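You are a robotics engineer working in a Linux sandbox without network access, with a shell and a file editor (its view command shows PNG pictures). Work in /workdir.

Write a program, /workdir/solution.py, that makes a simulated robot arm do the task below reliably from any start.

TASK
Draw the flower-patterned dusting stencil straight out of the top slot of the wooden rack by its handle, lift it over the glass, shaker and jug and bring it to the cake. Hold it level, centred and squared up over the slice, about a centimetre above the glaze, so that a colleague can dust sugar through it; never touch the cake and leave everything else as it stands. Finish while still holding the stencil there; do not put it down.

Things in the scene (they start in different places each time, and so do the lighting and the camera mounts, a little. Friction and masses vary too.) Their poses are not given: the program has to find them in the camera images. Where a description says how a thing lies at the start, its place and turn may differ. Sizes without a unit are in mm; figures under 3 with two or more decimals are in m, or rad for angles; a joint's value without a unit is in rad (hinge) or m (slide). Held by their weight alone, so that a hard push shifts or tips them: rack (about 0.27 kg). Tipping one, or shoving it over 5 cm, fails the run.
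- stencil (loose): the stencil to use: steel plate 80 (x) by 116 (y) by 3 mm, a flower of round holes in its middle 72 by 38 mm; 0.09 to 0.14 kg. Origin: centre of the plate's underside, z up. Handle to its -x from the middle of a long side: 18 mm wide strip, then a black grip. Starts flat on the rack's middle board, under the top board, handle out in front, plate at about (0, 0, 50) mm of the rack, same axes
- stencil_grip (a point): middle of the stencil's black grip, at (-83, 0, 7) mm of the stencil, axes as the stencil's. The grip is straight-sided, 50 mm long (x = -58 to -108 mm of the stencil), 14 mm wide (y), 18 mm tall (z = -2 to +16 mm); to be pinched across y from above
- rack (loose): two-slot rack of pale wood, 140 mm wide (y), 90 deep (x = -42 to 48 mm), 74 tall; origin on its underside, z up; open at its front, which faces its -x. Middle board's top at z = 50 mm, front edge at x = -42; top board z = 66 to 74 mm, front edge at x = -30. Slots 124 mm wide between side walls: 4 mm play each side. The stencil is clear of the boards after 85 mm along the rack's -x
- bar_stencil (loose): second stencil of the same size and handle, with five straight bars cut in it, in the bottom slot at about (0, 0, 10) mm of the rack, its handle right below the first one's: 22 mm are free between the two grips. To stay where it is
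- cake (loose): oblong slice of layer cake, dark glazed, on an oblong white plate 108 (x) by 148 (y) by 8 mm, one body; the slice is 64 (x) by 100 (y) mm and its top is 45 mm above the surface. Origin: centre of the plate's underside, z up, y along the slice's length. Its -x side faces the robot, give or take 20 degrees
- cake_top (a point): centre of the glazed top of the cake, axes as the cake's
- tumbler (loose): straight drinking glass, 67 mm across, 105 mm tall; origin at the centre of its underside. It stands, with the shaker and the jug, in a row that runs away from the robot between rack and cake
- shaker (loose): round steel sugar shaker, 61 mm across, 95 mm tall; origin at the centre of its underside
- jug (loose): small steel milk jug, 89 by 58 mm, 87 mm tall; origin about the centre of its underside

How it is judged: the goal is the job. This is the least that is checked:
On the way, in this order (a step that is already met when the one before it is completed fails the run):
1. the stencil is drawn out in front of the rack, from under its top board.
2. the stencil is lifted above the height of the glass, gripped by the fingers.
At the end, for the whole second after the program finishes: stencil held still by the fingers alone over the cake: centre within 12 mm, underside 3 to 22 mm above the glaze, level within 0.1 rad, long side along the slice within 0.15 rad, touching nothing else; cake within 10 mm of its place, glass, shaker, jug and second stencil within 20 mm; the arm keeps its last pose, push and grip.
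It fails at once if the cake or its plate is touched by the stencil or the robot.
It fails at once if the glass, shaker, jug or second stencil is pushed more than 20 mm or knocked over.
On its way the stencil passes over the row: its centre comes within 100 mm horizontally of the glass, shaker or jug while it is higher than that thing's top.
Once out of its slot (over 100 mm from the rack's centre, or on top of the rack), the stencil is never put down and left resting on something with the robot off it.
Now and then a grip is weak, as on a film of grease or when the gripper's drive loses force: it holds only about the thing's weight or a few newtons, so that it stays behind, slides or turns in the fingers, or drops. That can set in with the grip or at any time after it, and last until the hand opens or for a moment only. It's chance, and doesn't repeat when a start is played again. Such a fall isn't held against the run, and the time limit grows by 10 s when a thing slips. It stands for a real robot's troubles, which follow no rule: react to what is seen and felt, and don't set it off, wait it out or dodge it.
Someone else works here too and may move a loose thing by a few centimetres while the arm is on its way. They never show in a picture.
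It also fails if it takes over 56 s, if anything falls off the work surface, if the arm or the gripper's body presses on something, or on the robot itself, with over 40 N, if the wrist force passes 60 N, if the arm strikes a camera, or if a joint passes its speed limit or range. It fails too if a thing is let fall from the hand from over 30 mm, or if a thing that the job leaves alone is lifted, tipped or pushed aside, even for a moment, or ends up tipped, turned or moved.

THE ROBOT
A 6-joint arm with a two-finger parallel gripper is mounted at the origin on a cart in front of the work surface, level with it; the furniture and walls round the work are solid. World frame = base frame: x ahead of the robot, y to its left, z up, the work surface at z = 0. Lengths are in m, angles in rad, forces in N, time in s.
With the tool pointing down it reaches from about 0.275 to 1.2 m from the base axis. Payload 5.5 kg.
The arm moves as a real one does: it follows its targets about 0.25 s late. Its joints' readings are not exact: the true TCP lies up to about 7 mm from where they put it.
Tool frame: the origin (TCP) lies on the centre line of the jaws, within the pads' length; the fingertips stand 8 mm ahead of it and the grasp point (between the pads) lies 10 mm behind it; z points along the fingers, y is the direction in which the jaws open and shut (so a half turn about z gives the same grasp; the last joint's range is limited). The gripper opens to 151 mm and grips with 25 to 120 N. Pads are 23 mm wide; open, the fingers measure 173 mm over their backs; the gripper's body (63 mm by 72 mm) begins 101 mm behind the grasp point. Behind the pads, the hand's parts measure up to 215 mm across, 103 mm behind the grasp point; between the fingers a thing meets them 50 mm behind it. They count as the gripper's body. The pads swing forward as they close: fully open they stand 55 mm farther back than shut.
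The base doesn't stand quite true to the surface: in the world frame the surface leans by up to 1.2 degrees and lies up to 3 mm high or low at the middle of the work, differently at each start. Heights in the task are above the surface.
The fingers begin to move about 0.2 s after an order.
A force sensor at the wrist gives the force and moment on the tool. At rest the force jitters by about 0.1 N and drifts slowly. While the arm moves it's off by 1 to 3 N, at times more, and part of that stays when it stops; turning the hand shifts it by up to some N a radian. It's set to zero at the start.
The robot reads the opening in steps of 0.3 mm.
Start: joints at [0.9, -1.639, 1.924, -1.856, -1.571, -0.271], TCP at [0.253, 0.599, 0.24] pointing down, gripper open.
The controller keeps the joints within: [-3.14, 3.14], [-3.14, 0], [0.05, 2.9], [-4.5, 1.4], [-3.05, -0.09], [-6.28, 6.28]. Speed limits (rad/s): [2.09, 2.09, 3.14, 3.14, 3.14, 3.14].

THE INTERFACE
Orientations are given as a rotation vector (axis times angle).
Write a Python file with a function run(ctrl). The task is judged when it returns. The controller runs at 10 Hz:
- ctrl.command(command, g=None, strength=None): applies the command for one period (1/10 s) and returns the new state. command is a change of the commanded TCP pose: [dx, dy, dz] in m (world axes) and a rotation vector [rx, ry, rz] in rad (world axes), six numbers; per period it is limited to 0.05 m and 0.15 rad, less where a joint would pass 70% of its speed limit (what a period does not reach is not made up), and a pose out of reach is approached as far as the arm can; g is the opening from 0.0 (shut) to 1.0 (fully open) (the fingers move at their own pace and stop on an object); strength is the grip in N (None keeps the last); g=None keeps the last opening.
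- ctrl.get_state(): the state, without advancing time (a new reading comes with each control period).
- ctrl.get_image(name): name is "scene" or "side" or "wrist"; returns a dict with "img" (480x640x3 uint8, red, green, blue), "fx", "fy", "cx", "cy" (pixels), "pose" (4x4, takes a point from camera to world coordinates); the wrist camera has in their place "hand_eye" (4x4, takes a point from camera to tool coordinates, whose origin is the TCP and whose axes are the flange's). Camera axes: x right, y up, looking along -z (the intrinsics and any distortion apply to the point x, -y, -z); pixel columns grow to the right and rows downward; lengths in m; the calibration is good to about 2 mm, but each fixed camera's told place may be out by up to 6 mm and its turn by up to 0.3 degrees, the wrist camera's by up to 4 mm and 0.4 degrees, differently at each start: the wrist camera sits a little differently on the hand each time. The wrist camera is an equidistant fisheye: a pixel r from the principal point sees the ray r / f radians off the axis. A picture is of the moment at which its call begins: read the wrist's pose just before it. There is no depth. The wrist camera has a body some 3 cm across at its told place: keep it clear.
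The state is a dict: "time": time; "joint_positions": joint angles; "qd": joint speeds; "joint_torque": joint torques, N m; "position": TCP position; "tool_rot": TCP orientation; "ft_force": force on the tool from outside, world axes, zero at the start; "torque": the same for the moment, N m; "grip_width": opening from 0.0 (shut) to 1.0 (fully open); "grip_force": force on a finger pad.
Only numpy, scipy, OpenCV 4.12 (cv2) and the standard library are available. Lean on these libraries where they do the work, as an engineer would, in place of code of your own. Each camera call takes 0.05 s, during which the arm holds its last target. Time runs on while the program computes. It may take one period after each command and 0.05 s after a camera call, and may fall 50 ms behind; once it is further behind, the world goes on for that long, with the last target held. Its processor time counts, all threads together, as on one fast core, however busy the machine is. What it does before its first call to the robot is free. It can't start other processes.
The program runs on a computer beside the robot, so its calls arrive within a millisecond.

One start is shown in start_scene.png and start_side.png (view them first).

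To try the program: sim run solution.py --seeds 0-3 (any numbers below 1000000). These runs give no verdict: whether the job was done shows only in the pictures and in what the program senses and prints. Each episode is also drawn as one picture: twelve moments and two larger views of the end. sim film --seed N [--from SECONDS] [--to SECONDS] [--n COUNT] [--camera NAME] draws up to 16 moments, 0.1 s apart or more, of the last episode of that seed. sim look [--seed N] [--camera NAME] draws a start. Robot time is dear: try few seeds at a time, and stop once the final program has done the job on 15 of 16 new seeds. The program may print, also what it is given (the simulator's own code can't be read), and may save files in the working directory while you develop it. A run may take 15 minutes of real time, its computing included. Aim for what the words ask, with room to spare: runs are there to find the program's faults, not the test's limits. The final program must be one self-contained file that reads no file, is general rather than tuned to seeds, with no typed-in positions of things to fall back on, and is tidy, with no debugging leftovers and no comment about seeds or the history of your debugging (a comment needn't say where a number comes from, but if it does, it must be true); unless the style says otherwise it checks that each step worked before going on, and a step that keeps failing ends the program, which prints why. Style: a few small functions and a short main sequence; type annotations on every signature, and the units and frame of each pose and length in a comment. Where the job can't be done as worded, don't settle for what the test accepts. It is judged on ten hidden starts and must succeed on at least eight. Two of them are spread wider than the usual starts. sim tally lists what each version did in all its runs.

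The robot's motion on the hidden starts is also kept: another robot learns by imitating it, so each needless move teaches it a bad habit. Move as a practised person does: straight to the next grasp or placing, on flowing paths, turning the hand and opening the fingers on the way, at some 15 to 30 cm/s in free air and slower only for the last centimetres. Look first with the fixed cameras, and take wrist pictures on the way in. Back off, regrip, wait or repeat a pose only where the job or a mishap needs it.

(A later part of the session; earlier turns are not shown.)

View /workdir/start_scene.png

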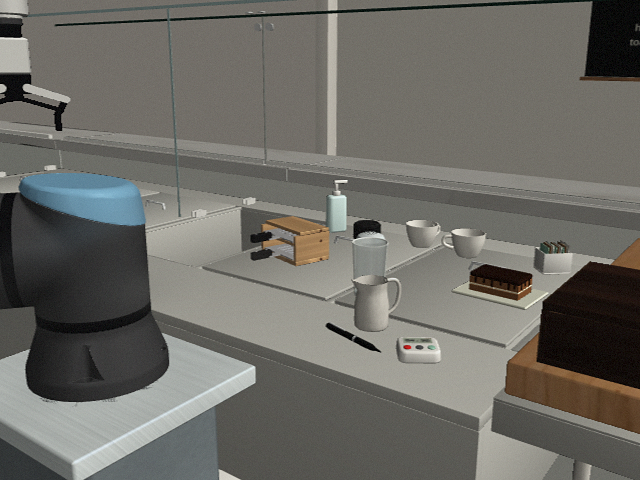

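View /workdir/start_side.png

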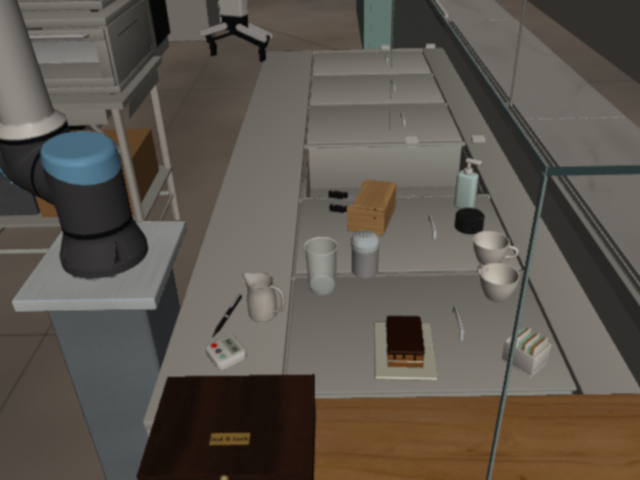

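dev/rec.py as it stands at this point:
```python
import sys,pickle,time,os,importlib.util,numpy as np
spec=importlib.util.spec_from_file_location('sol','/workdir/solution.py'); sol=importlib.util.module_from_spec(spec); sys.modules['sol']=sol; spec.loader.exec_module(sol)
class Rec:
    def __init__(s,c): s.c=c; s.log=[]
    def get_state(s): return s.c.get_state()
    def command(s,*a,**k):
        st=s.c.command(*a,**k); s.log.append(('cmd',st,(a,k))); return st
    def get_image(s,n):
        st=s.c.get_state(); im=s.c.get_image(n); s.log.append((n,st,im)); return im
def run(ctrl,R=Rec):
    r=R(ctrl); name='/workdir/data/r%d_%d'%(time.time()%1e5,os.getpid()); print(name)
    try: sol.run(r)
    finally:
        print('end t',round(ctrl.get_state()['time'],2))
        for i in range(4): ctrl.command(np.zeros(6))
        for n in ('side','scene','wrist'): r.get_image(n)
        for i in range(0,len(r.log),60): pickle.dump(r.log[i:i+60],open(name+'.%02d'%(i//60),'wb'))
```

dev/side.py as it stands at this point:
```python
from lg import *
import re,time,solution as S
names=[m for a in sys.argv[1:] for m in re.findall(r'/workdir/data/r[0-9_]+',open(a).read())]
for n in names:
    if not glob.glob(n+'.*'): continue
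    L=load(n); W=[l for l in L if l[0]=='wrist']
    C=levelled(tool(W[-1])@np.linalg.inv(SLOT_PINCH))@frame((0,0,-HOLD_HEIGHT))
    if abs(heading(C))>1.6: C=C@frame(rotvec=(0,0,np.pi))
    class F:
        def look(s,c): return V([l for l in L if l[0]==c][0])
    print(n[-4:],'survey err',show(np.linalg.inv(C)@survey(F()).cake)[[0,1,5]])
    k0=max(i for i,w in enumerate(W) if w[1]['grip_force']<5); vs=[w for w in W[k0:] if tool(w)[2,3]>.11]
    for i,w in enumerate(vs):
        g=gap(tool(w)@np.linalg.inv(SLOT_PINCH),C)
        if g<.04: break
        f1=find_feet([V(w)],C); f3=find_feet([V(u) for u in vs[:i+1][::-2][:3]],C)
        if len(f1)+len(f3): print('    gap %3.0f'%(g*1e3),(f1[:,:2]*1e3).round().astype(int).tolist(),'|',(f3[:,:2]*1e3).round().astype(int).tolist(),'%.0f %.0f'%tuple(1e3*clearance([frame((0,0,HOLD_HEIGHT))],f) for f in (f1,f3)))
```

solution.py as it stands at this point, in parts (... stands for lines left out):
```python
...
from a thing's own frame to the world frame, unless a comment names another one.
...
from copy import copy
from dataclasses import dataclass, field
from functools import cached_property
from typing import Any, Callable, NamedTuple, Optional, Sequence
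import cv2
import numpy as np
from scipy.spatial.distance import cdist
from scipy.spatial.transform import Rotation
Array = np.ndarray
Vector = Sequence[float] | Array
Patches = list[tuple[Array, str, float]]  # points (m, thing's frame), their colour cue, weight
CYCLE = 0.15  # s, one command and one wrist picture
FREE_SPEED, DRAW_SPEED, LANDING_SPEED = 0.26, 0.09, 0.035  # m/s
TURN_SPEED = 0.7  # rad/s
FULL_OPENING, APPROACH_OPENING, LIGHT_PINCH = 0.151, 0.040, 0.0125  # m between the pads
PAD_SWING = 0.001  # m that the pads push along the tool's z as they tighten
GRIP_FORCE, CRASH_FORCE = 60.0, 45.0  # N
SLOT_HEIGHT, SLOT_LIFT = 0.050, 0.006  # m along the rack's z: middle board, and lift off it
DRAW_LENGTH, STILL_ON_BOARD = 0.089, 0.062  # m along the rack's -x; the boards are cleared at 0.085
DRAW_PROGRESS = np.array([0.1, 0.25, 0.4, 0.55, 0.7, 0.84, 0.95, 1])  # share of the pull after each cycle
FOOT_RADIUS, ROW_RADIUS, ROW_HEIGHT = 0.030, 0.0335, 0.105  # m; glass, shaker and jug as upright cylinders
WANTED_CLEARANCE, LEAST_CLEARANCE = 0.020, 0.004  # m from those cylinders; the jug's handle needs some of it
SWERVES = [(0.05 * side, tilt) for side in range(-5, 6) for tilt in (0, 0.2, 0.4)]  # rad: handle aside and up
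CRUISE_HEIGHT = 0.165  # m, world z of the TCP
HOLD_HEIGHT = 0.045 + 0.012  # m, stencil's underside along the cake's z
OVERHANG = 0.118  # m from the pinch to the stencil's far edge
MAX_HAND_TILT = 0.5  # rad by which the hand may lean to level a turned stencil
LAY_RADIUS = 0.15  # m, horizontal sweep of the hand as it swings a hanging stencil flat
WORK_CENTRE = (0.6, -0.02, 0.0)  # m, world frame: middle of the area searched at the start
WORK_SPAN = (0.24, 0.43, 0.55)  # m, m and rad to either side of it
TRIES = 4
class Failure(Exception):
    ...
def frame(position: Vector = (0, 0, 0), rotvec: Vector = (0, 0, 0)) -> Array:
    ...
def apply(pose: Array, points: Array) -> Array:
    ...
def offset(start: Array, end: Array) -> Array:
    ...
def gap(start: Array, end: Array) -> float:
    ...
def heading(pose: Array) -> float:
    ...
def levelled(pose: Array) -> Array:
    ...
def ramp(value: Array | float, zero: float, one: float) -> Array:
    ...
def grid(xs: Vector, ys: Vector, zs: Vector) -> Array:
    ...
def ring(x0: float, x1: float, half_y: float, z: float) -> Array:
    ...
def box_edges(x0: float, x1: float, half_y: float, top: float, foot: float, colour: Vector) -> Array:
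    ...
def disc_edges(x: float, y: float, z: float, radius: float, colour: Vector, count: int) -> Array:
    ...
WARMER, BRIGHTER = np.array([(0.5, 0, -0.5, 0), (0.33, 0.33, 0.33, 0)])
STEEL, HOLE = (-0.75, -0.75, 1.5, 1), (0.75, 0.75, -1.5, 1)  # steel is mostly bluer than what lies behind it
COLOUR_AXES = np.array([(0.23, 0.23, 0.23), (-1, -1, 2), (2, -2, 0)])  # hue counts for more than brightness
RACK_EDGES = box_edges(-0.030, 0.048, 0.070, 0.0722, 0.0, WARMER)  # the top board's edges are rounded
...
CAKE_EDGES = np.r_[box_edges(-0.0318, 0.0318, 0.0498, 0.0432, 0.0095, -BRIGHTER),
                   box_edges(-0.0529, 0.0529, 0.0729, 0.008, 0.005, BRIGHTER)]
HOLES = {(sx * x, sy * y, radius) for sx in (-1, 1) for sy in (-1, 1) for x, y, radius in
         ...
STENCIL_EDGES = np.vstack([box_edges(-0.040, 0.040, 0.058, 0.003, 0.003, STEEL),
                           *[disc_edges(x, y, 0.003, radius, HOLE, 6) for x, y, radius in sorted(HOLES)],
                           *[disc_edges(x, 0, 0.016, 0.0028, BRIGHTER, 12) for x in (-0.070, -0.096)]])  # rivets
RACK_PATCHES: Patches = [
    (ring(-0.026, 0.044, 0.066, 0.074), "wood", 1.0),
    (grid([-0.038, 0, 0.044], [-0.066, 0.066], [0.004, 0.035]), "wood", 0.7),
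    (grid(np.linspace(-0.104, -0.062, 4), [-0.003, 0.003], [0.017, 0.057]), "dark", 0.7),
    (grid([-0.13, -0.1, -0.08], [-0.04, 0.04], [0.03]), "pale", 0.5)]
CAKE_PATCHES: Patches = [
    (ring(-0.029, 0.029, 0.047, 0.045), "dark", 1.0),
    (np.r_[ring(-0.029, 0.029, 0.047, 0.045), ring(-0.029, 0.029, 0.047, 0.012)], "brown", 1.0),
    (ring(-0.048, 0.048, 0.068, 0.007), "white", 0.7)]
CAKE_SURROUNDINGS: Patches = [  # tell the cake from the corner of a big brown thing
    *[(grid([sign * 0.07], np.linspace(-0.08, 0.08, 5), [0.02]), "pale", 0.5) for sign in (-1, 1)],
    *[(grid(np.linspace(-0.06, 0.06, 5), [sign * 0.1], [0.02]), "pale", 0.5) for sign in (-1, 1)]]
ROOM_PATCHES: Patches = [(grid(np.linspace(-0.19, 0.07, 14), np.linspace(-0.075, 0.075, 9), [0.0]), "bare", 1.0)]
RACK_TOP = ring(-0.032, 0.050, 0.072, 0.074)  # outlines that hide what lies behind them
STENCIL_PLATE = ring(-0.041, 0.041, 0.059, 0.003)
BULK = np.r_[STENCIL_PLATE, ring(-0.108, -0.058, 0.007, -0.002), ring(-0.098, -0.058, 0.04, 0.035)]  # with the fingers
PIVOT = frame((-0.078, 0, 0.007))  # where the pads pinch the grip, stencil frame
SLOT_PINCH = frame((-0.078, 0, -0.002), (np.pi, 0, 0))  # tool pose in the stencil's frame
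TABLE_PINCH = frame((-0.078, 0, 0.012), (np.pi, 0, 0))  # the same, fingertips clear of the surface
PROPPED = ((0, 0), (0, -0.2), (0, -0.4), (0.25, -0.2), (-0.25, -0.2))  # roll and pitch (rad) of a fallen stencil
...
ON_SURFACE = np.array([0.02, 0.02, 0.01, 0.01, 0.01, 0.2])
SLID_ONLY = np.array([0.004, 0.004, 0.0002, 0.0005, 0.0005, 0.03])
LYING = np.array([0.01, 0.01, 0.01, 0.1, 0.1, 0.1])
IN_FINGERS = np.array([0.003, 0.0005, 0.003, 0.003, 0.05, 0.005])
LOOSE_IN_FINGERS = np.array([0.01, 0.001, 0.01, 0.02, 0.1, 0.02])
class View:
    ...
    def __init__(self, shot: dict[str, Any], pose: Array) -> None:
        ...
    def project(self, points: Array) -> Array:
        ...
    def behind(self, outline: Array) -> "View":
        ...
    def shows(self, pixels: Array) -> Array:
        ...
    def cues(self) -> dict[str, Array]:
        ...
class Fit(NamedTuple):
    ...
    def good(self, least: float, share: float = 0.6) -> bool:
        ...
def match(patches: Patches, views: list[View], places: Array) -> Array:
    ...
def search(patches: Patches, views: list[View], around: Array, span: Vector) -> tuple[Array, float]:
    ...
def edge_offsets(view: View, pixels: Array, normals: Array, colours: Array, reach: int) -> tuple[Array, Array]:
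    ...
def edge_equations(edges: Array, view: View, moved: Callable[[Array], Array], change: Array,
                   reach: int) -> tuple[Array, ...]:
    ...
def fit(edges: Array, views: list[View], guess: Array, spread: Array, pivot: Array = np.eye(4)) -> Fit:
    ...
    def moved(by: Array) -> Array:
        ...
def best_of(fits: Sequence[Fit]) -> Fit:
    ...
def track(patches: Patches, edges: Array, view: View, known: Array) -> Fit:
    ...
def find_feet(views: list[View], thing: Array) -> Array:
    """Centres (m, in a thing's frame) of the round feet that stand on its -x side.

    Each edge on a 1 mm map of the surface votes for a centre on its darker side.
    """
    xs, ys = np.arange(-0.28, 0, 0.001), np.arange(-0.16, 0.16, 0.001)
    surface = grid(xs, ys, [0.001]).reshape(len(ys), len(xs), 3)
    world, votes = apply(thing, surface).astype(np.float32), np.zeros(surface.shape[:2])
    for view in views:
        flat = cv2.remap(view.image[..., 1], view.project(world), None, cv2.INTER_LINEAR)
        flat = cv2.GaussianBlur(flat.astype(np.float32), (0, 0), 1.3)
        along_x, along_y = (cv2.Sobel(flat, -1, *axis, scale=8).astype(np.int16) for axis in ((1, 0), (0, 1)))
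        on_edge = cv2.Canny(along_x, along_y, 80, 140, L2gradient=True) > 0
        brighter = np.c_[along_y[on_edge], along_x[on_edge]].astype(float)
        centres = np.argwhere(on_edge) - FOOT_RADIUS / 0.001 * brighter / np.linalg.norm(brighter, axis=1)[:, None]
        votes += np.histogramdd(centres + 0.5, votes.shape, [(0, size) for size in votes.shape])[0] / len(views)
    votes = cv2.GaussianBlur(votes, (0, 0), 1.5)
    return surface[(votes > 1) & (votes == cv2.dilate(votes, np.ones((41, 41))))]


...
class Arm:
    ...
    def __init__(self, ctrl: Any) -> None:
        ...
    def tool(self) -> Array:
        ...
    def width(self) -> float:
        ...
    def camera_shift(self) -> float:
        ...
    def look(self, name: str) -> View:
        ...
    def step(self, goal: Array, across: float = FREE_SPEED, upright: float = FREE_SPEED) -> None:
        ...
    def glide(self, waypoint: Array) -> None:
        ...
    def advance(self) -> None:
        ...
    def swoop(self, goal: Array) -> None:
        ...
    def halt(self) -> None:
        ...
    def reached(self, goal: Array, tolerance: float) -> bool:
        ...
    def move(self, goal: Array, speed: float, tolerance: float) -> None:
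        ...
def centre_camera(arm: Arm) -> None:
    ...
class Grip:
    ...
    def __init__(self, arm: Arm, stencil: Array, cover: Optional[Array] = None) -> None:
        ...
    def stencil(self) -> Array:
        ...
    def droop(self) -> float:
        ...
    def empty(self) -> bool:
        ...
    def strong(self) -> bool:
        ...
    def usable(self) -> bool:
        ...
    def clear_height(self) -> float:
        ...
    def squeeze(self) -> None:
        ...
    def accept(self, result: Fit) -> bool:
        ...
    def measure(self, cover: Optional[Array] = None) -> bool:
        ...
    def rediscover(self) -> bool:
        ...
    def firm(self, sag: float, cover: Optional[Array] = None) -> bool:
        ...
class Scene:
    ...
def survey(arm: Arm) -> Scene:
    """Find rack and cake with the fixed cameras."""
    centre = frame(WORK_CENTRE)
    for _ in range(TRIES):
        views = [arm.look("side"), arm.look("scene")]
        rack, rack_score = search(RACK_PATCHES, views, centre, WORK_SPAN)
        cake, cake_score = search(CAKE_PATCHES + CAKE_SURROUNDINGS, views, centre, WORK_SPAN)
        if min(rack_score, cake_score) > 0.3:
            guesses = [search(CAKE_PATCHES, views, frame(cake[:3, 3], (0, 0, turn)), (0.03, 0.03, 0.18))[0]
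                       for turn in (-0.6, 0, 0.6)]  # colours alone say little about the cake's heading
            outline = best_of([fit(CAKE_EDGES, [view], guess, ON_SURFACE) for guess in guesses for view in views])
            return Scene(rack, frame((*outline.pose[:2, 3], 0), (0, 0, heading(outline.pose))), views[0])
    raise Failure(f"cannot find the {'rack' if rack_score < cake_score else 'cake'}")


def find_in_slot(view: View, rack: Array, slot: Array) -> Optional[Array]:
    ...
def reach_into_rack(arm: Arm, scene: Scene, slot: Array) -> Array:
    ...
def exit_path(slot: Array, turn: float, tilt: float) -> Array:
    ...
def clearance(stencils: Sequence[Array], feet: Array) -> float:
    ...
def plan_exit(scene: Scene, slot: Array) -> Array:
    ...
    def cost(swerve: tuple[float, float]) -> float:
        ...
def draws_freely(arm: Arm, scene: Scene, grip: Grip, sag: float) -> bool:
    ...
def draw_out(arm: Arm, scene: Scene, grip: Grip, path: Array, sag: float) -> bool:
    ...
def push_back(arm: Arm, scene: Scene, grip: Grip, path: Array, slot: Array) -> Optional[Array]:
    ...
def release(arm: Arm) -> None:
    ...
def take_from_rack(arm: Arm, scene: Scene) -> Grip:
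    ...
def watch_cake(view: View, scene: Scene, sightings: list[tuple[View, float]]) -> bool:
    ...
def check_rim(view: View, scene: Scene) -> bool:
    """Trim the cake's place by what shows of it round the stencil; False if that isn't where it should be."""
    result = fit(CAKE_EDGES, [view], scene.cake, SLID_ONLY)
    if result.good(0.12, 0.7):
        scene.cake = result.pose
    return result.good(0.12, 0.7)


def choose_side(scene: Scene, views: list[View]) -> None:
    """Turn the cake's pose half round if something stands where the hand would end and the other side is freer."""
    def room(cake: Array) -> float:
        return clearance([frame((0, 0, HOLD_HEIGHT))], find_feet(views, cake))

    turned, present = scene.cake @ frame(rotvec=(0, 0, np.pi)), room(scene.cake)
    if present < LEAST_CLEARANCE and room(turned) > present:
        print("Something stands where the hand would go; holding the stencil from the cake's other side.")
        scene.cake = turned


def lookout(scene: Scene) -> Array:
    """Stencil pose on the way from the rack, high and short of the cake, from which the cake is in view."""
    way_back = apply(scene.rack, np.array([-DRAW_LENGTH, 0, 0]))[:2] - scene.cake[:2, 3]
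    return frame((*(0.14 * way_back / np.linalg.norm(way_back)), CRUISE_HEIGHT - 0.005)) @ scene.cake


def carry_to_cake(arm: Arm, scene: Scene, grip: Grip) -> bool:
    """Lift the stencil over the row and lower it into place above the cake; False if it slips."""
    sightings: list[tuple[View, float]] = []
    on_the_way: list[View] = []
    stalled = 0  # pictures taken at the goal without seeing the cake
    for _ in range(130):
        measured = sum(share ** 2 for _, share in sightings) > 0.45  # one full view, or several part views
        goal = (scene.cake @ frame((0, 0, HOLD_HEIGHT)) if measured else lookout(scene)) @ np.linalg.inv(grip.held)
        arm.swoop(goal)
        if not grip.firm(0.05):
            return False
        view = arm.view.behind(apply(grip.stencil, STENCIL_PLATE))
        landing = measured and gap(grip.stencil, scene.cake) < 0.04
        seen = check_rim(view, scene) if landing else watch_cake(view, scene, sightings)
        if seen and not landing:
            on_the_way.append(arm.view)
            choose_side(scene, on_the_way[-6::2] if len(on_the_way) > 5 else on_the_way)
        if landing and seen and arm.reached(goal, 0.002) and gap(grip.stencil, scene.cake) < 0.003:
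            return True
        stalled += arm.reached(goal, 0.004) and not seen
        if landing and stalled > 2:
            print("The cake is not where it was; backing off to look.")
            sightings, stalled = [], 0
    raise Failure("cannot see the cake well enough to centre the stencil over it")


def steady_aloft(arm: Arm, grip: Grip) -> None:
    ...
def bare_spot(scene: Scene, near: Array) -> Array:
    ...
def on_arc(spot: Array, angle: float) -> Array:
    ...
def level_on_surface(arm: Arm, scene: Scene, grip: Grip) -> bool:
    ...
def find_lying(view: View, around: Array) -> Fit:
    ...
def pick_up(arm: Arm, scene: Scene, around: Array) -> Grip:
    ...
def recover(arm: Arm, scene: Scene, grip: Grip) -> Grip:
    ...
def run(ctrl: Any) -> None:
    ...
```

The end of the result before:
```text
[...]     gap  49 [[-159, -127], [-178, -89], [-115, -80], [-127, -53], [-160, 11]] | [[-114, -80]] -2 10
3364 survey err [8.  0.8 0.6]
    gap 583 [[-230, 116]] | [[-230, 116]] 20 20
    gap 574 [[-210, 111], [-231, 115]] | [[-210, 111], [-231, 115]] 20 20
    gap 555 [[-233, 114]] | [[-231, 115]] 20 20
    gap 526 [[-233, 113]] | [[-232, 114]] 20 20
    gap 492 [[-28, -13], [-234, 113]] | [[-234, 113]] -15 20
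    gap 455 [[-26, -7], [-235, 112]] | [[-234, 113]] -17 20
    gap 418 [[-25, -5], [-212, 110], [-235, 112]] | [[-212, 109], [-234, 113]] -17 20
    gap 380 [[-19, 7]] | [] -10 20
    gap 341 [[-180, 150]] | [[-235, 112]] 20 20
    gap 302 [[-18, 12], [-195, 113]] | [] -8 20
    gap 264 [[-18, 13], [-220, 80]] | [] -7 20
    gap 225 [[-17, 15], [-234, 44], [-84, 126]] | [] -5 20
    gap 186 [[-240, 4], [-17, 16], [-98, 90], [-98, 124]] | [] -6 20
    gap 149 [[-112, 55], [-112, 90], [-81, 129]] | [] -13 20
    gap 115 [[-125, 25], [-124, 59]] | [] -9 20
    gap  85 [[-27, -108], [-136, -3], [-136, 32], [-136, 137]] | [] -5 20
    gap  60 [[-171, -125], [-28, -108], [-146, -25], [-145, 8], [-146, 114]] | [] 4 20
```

```bash
cd /workdir && python3 - <<'E'
s=open('solution.py').read()
def rep(a,b):
    global s
    assert s.count(a)==1,(s.count(a),a)
    s=s.replace(a,b)
rep("frame((*outline.pose[:2, 3], 0), (0, 0, heading(outline.pose)))","frame(cake[:3, 3], (0, 0, heading(outline.pose)))")
rep('''    votes = cv2.GaussianBlur(votes, (0, 0), 1.5)
''','''    votes = cv2.GaussianBlur(votes, (0, 0), 1.5) * (xs < -0.06)  # nearer circles are parts of the thing itself
''')
rep('''def choose_side(scene: Scene, views: list[View]) -> None:
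    """Turn the cake's pose half round if something stands where the hand would end and the other side is freer."""
    def room(cake: Array) -> float:
        return clearance([frame((0, 0, HOLD_HEIGHT))], find_feet(views, cake))

    turned, present = scene.cake @ frame(rotvec=(0, 0, np.pi)), room(scene.cake)
    if present < LEAST_CLEARANCE and room(turned) > present:
        print("Something stands where the hand would go; holding the stencil from the cake's other side.")
        scene.cake = turned
''','''def choose_side(scene: Scene, views: list[View]) -> None:
    """Turn the cake's pose half round if something stands where the hand would end and the other side is freer."""
    def room(cake: Array) -> float:
        return clearance([frame((0, 0, HOLD_HEIGHT))], find_feet(views, cake))

    turned, present = scene.cake @ frame(rotvec=(0, 0, np.pi)), room(scene.cake)
    if present < LEAST_CLEARANCE and room(turned) > present:
        print("Something stands where the hand would go; holding the stencil from the cake's other side.")
        scene.cake = turned


def watch_landing_side(view: View, scene: Scene, distance: float, passing: list[View]) -> None:
    """Keep well-spaced views while the stencil's distance (m) from the cake shrinks, then choose the hand's side."""
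    if distance < 0.12:
        if len(passing) > 3:
            choose_side(scene, passing)
        passing.clear()
    elif distance < 0.3 and (not passing or gap(view.pose, passing[-1].pose) > 0.015):
        passing.append(view)
''')
rep("    on_the_way: list[View] = []\n","    passing: list[View] = []\n")
rep('''        if seen and not landing:
            on_the_way.append(arm.view)
            choose_side(scene, on_the_way[-6::2] if len(on_the_way) > 5 else on_the_way)
''','''        watch_landing_side(arm.view, scene, gap(grip.stencil, scene.cake), passing)
''')
open('solution.py','w').write(s)
s=open('dev/side.py').read()
a=s.index("    print(n[-4:],'survey")
s=s[:a]+'''    e=show(np.linalg.inv(C)@survey(F()).cake)[[0,1,5]]
    k0=max(i for i,w in enumerate(W) if w[1]['grip_force']<5); P=[]
    for w in W[k0+9:]:
        g=gap(tool(w)@np.linalg.inv(SLOT_PINCH),C)
        if g<.12: break
        watch_landing_side(V(w),None,g,P)
    f=find_feet(P,C) if P else np.zeros((0,3)); f2=find_feet(P,C@frame(rotvec=(0,0,np.pi))) if P else f
    print(n[-4:],'survey err',e,len(P),(f[:,:2]*1e3).round().astype(int).tolist(),(f2[:,:2]*1e3).round().astype(int).tolist(),'%.0f %.0f'%tuple(1e3*clearance([frame((0,0,HOLD_HEIGHT))],g) for g in (f,f2)))
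'''
open('dev/side.py','w').write(s)
E
awk 'length>120' solution.py; python3 dev/side.py data/c.txt data/a.txt
sim run dev/rec.py --seeds 229,231,257,286 > data/d.txt 2>&1; grep -v drawn data/d.txt; python3 dev/side.py data/d.txt;  python3 dev/sum.py data/d.txt
```

View /workdir/data/z1.png

```text
5129 survey err [-2.4 12.  -0.1] 5 [] [[-119, -148]] 20 20
5133 survey err [4.1 8.4 0.1] 9 [[-236, -88]] [[-147, -88]] 20 20
5135 survey err [-5.8 18.4  0.7] 4 [] [] 20 20
5132 survey err [-11.8   3.6  -0.1] 7 [] [] 20 20
3303 survey err [-8.6  1.4  0.5] 5 [[-90, 135]] [[-126, -103], [-210, 125]] 20 20
3304 survey err [-11.8 -23.8   0.8] 5 [] [] 20 20
3307 survey err [-16.9   5.2  -0.2] 5 [] [] 20 20
3308 survey err [-9.   6.6  0.2] 4 [] [] 20 20
3340 survey err [-7.7  0.  -0.1] 5 [] [] 20 20
3348 survey err [-2.4 11.1  0. ] 5 [] [] 20 20
3356 survey err [-9.1 -0.2  0.2] 8 [[-113, -80]] [[-136, 27]] 9 1
3364 survey err [-7.  16.9  0.6] 4 [] [] 20 20
seed 229: stopped at 10.67 s: the arm or the gripper's body pressed on something with over 40 N (arm wrist2 on sneeze_guard_c0) (10.67 s, 0.16 s of it while the program computed)
  peaks (forces smoothed over 0.04 s; joint_speed as a share of its limit): {'wrist_N': 4.36, 'joint_speed': 0.25}
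  printed:
    /workdir/data/r26150_6805
    Something stands where the hand would go; holding the stencil from the cake's other side.
seed 231: ran (13.05 s, 0.15 s of it while the program computed)
  peaks (forces smoothed over 0.04 s; joint_speed as a share of its limit): {'wrist_N': 2.62, 'joint_speed': 0.36}
  printed:
    /workdir/data/r26149_6807
    Holding the stencil over the cake.
    end t 11.2
seed 257: stopped at 12.30 s: the arm or the gripper's body pressed on something with over 40 N (arm wrist2 on sneeze_guard_c0) (12.3 s, 0.16 s of it while the program computed)
  peaks (forces smoothed over 0.04 s; joint_speed as a share of its limit): {'wrist_N': 4.25, 'joint_speed': 0.31}
  printed:
    /workdir/data/r26150_6808
    Something stands where the hand would go; holding the stencil from the cake's other side.
seed 286: stopped at 12.36 s: the arm or the gripper's body pressed on something with over 40 N (arm wrist2 on sneeze_guard_c0) (12.36 s, 0.13 s of it while the program computed)
  peaks (forces smoothed over 0.04 s; joint_speed as a share of its limit): {'wrist_N': 4.05, 'joint_speed': 0.36}
  printed:
    /workdir/data/r26150_6810
    Something stands close in front of the rack; easing the stencil past it.
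    Something stands where the hand would go; holding the stencil from the cake's other side.
4 run
6807 survey err [ -3.8 -13.2   0.8] 5 [] [[-152, 74]] 20 20
Traceback (most recent call last):
  File "/workdir/dev/sum.py", line 31, in <module>
    R=[final(n) for n in names]
       ~~~~~^^^
  File "/workdir/dev/sum.py", line 6, in final
    L=load(n); W=[l for l in L if l[0]=='wrist']; l=W[-1]; v=V(l); T=tool(l)
                                                    ~^^^^
IndexError: list index out of range
```

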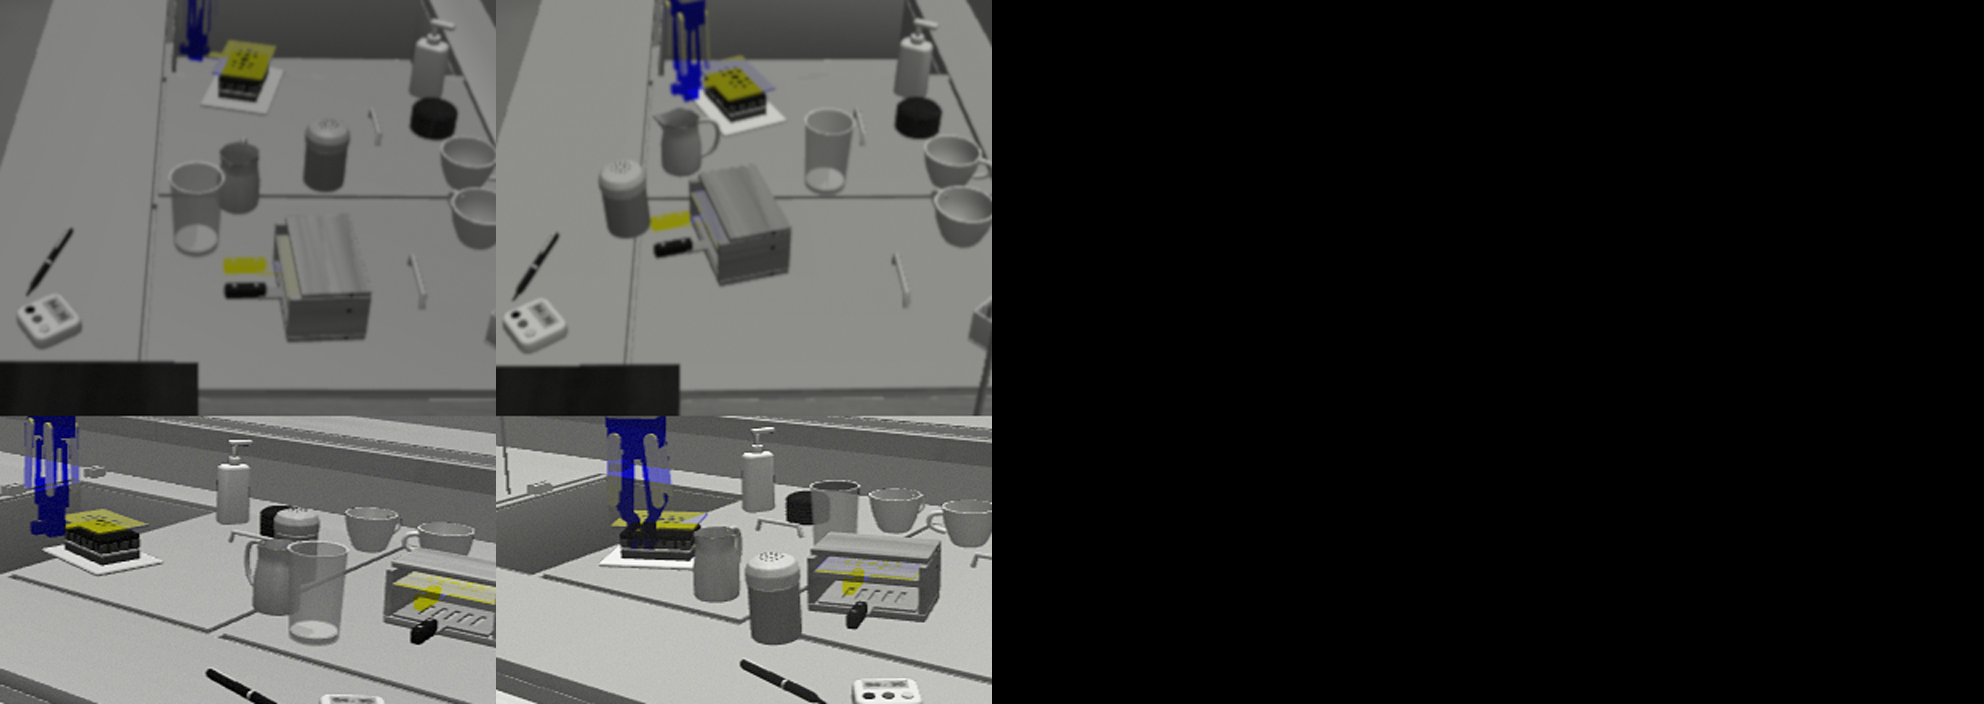

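```bash
cd /workdir && grep drawn data/d.txt; sim film --seed 257 --from 10.5 --to 12.3 --n 4 --camera side; sim film --seed 257 --from 10.5 --to 12.3 --n 4 --camera scene; sim film --help
```

View /workdir/start_scene.png

View /workdir/start_side.png

```text
seed 229 drawn, picture: /workdir/pics/film_93_229.png
seed 231 drawn, picture: /workdir/pics/film_93_231.png
seed 257 drawn, picture: /workdir/pics/film_93_257.png
seed 286 drawn, picture: /workdir/pics/film_93_286.png
picture: /workdir/pics/part_4_257.png
picture: /workdir/pics/part_5_257.png
usage: sim film [-h] [--seed SEED] [--from START] [--to STOP] [--n N]
                [--camera CAMERA]

options:
  -h, --help       show this help message and exit
  --seed SEED
  --from START
  --to STOP
  --n N
  --camera CAMERA
```

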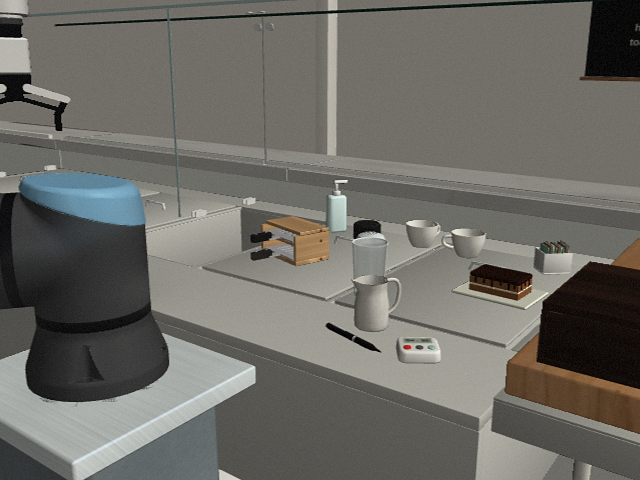

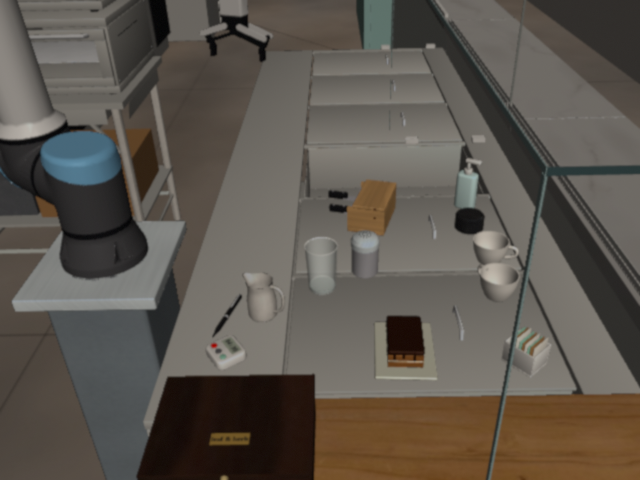

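View /workdir/pics/film_93_257.png

View /workdir/pics/part_5_257.png

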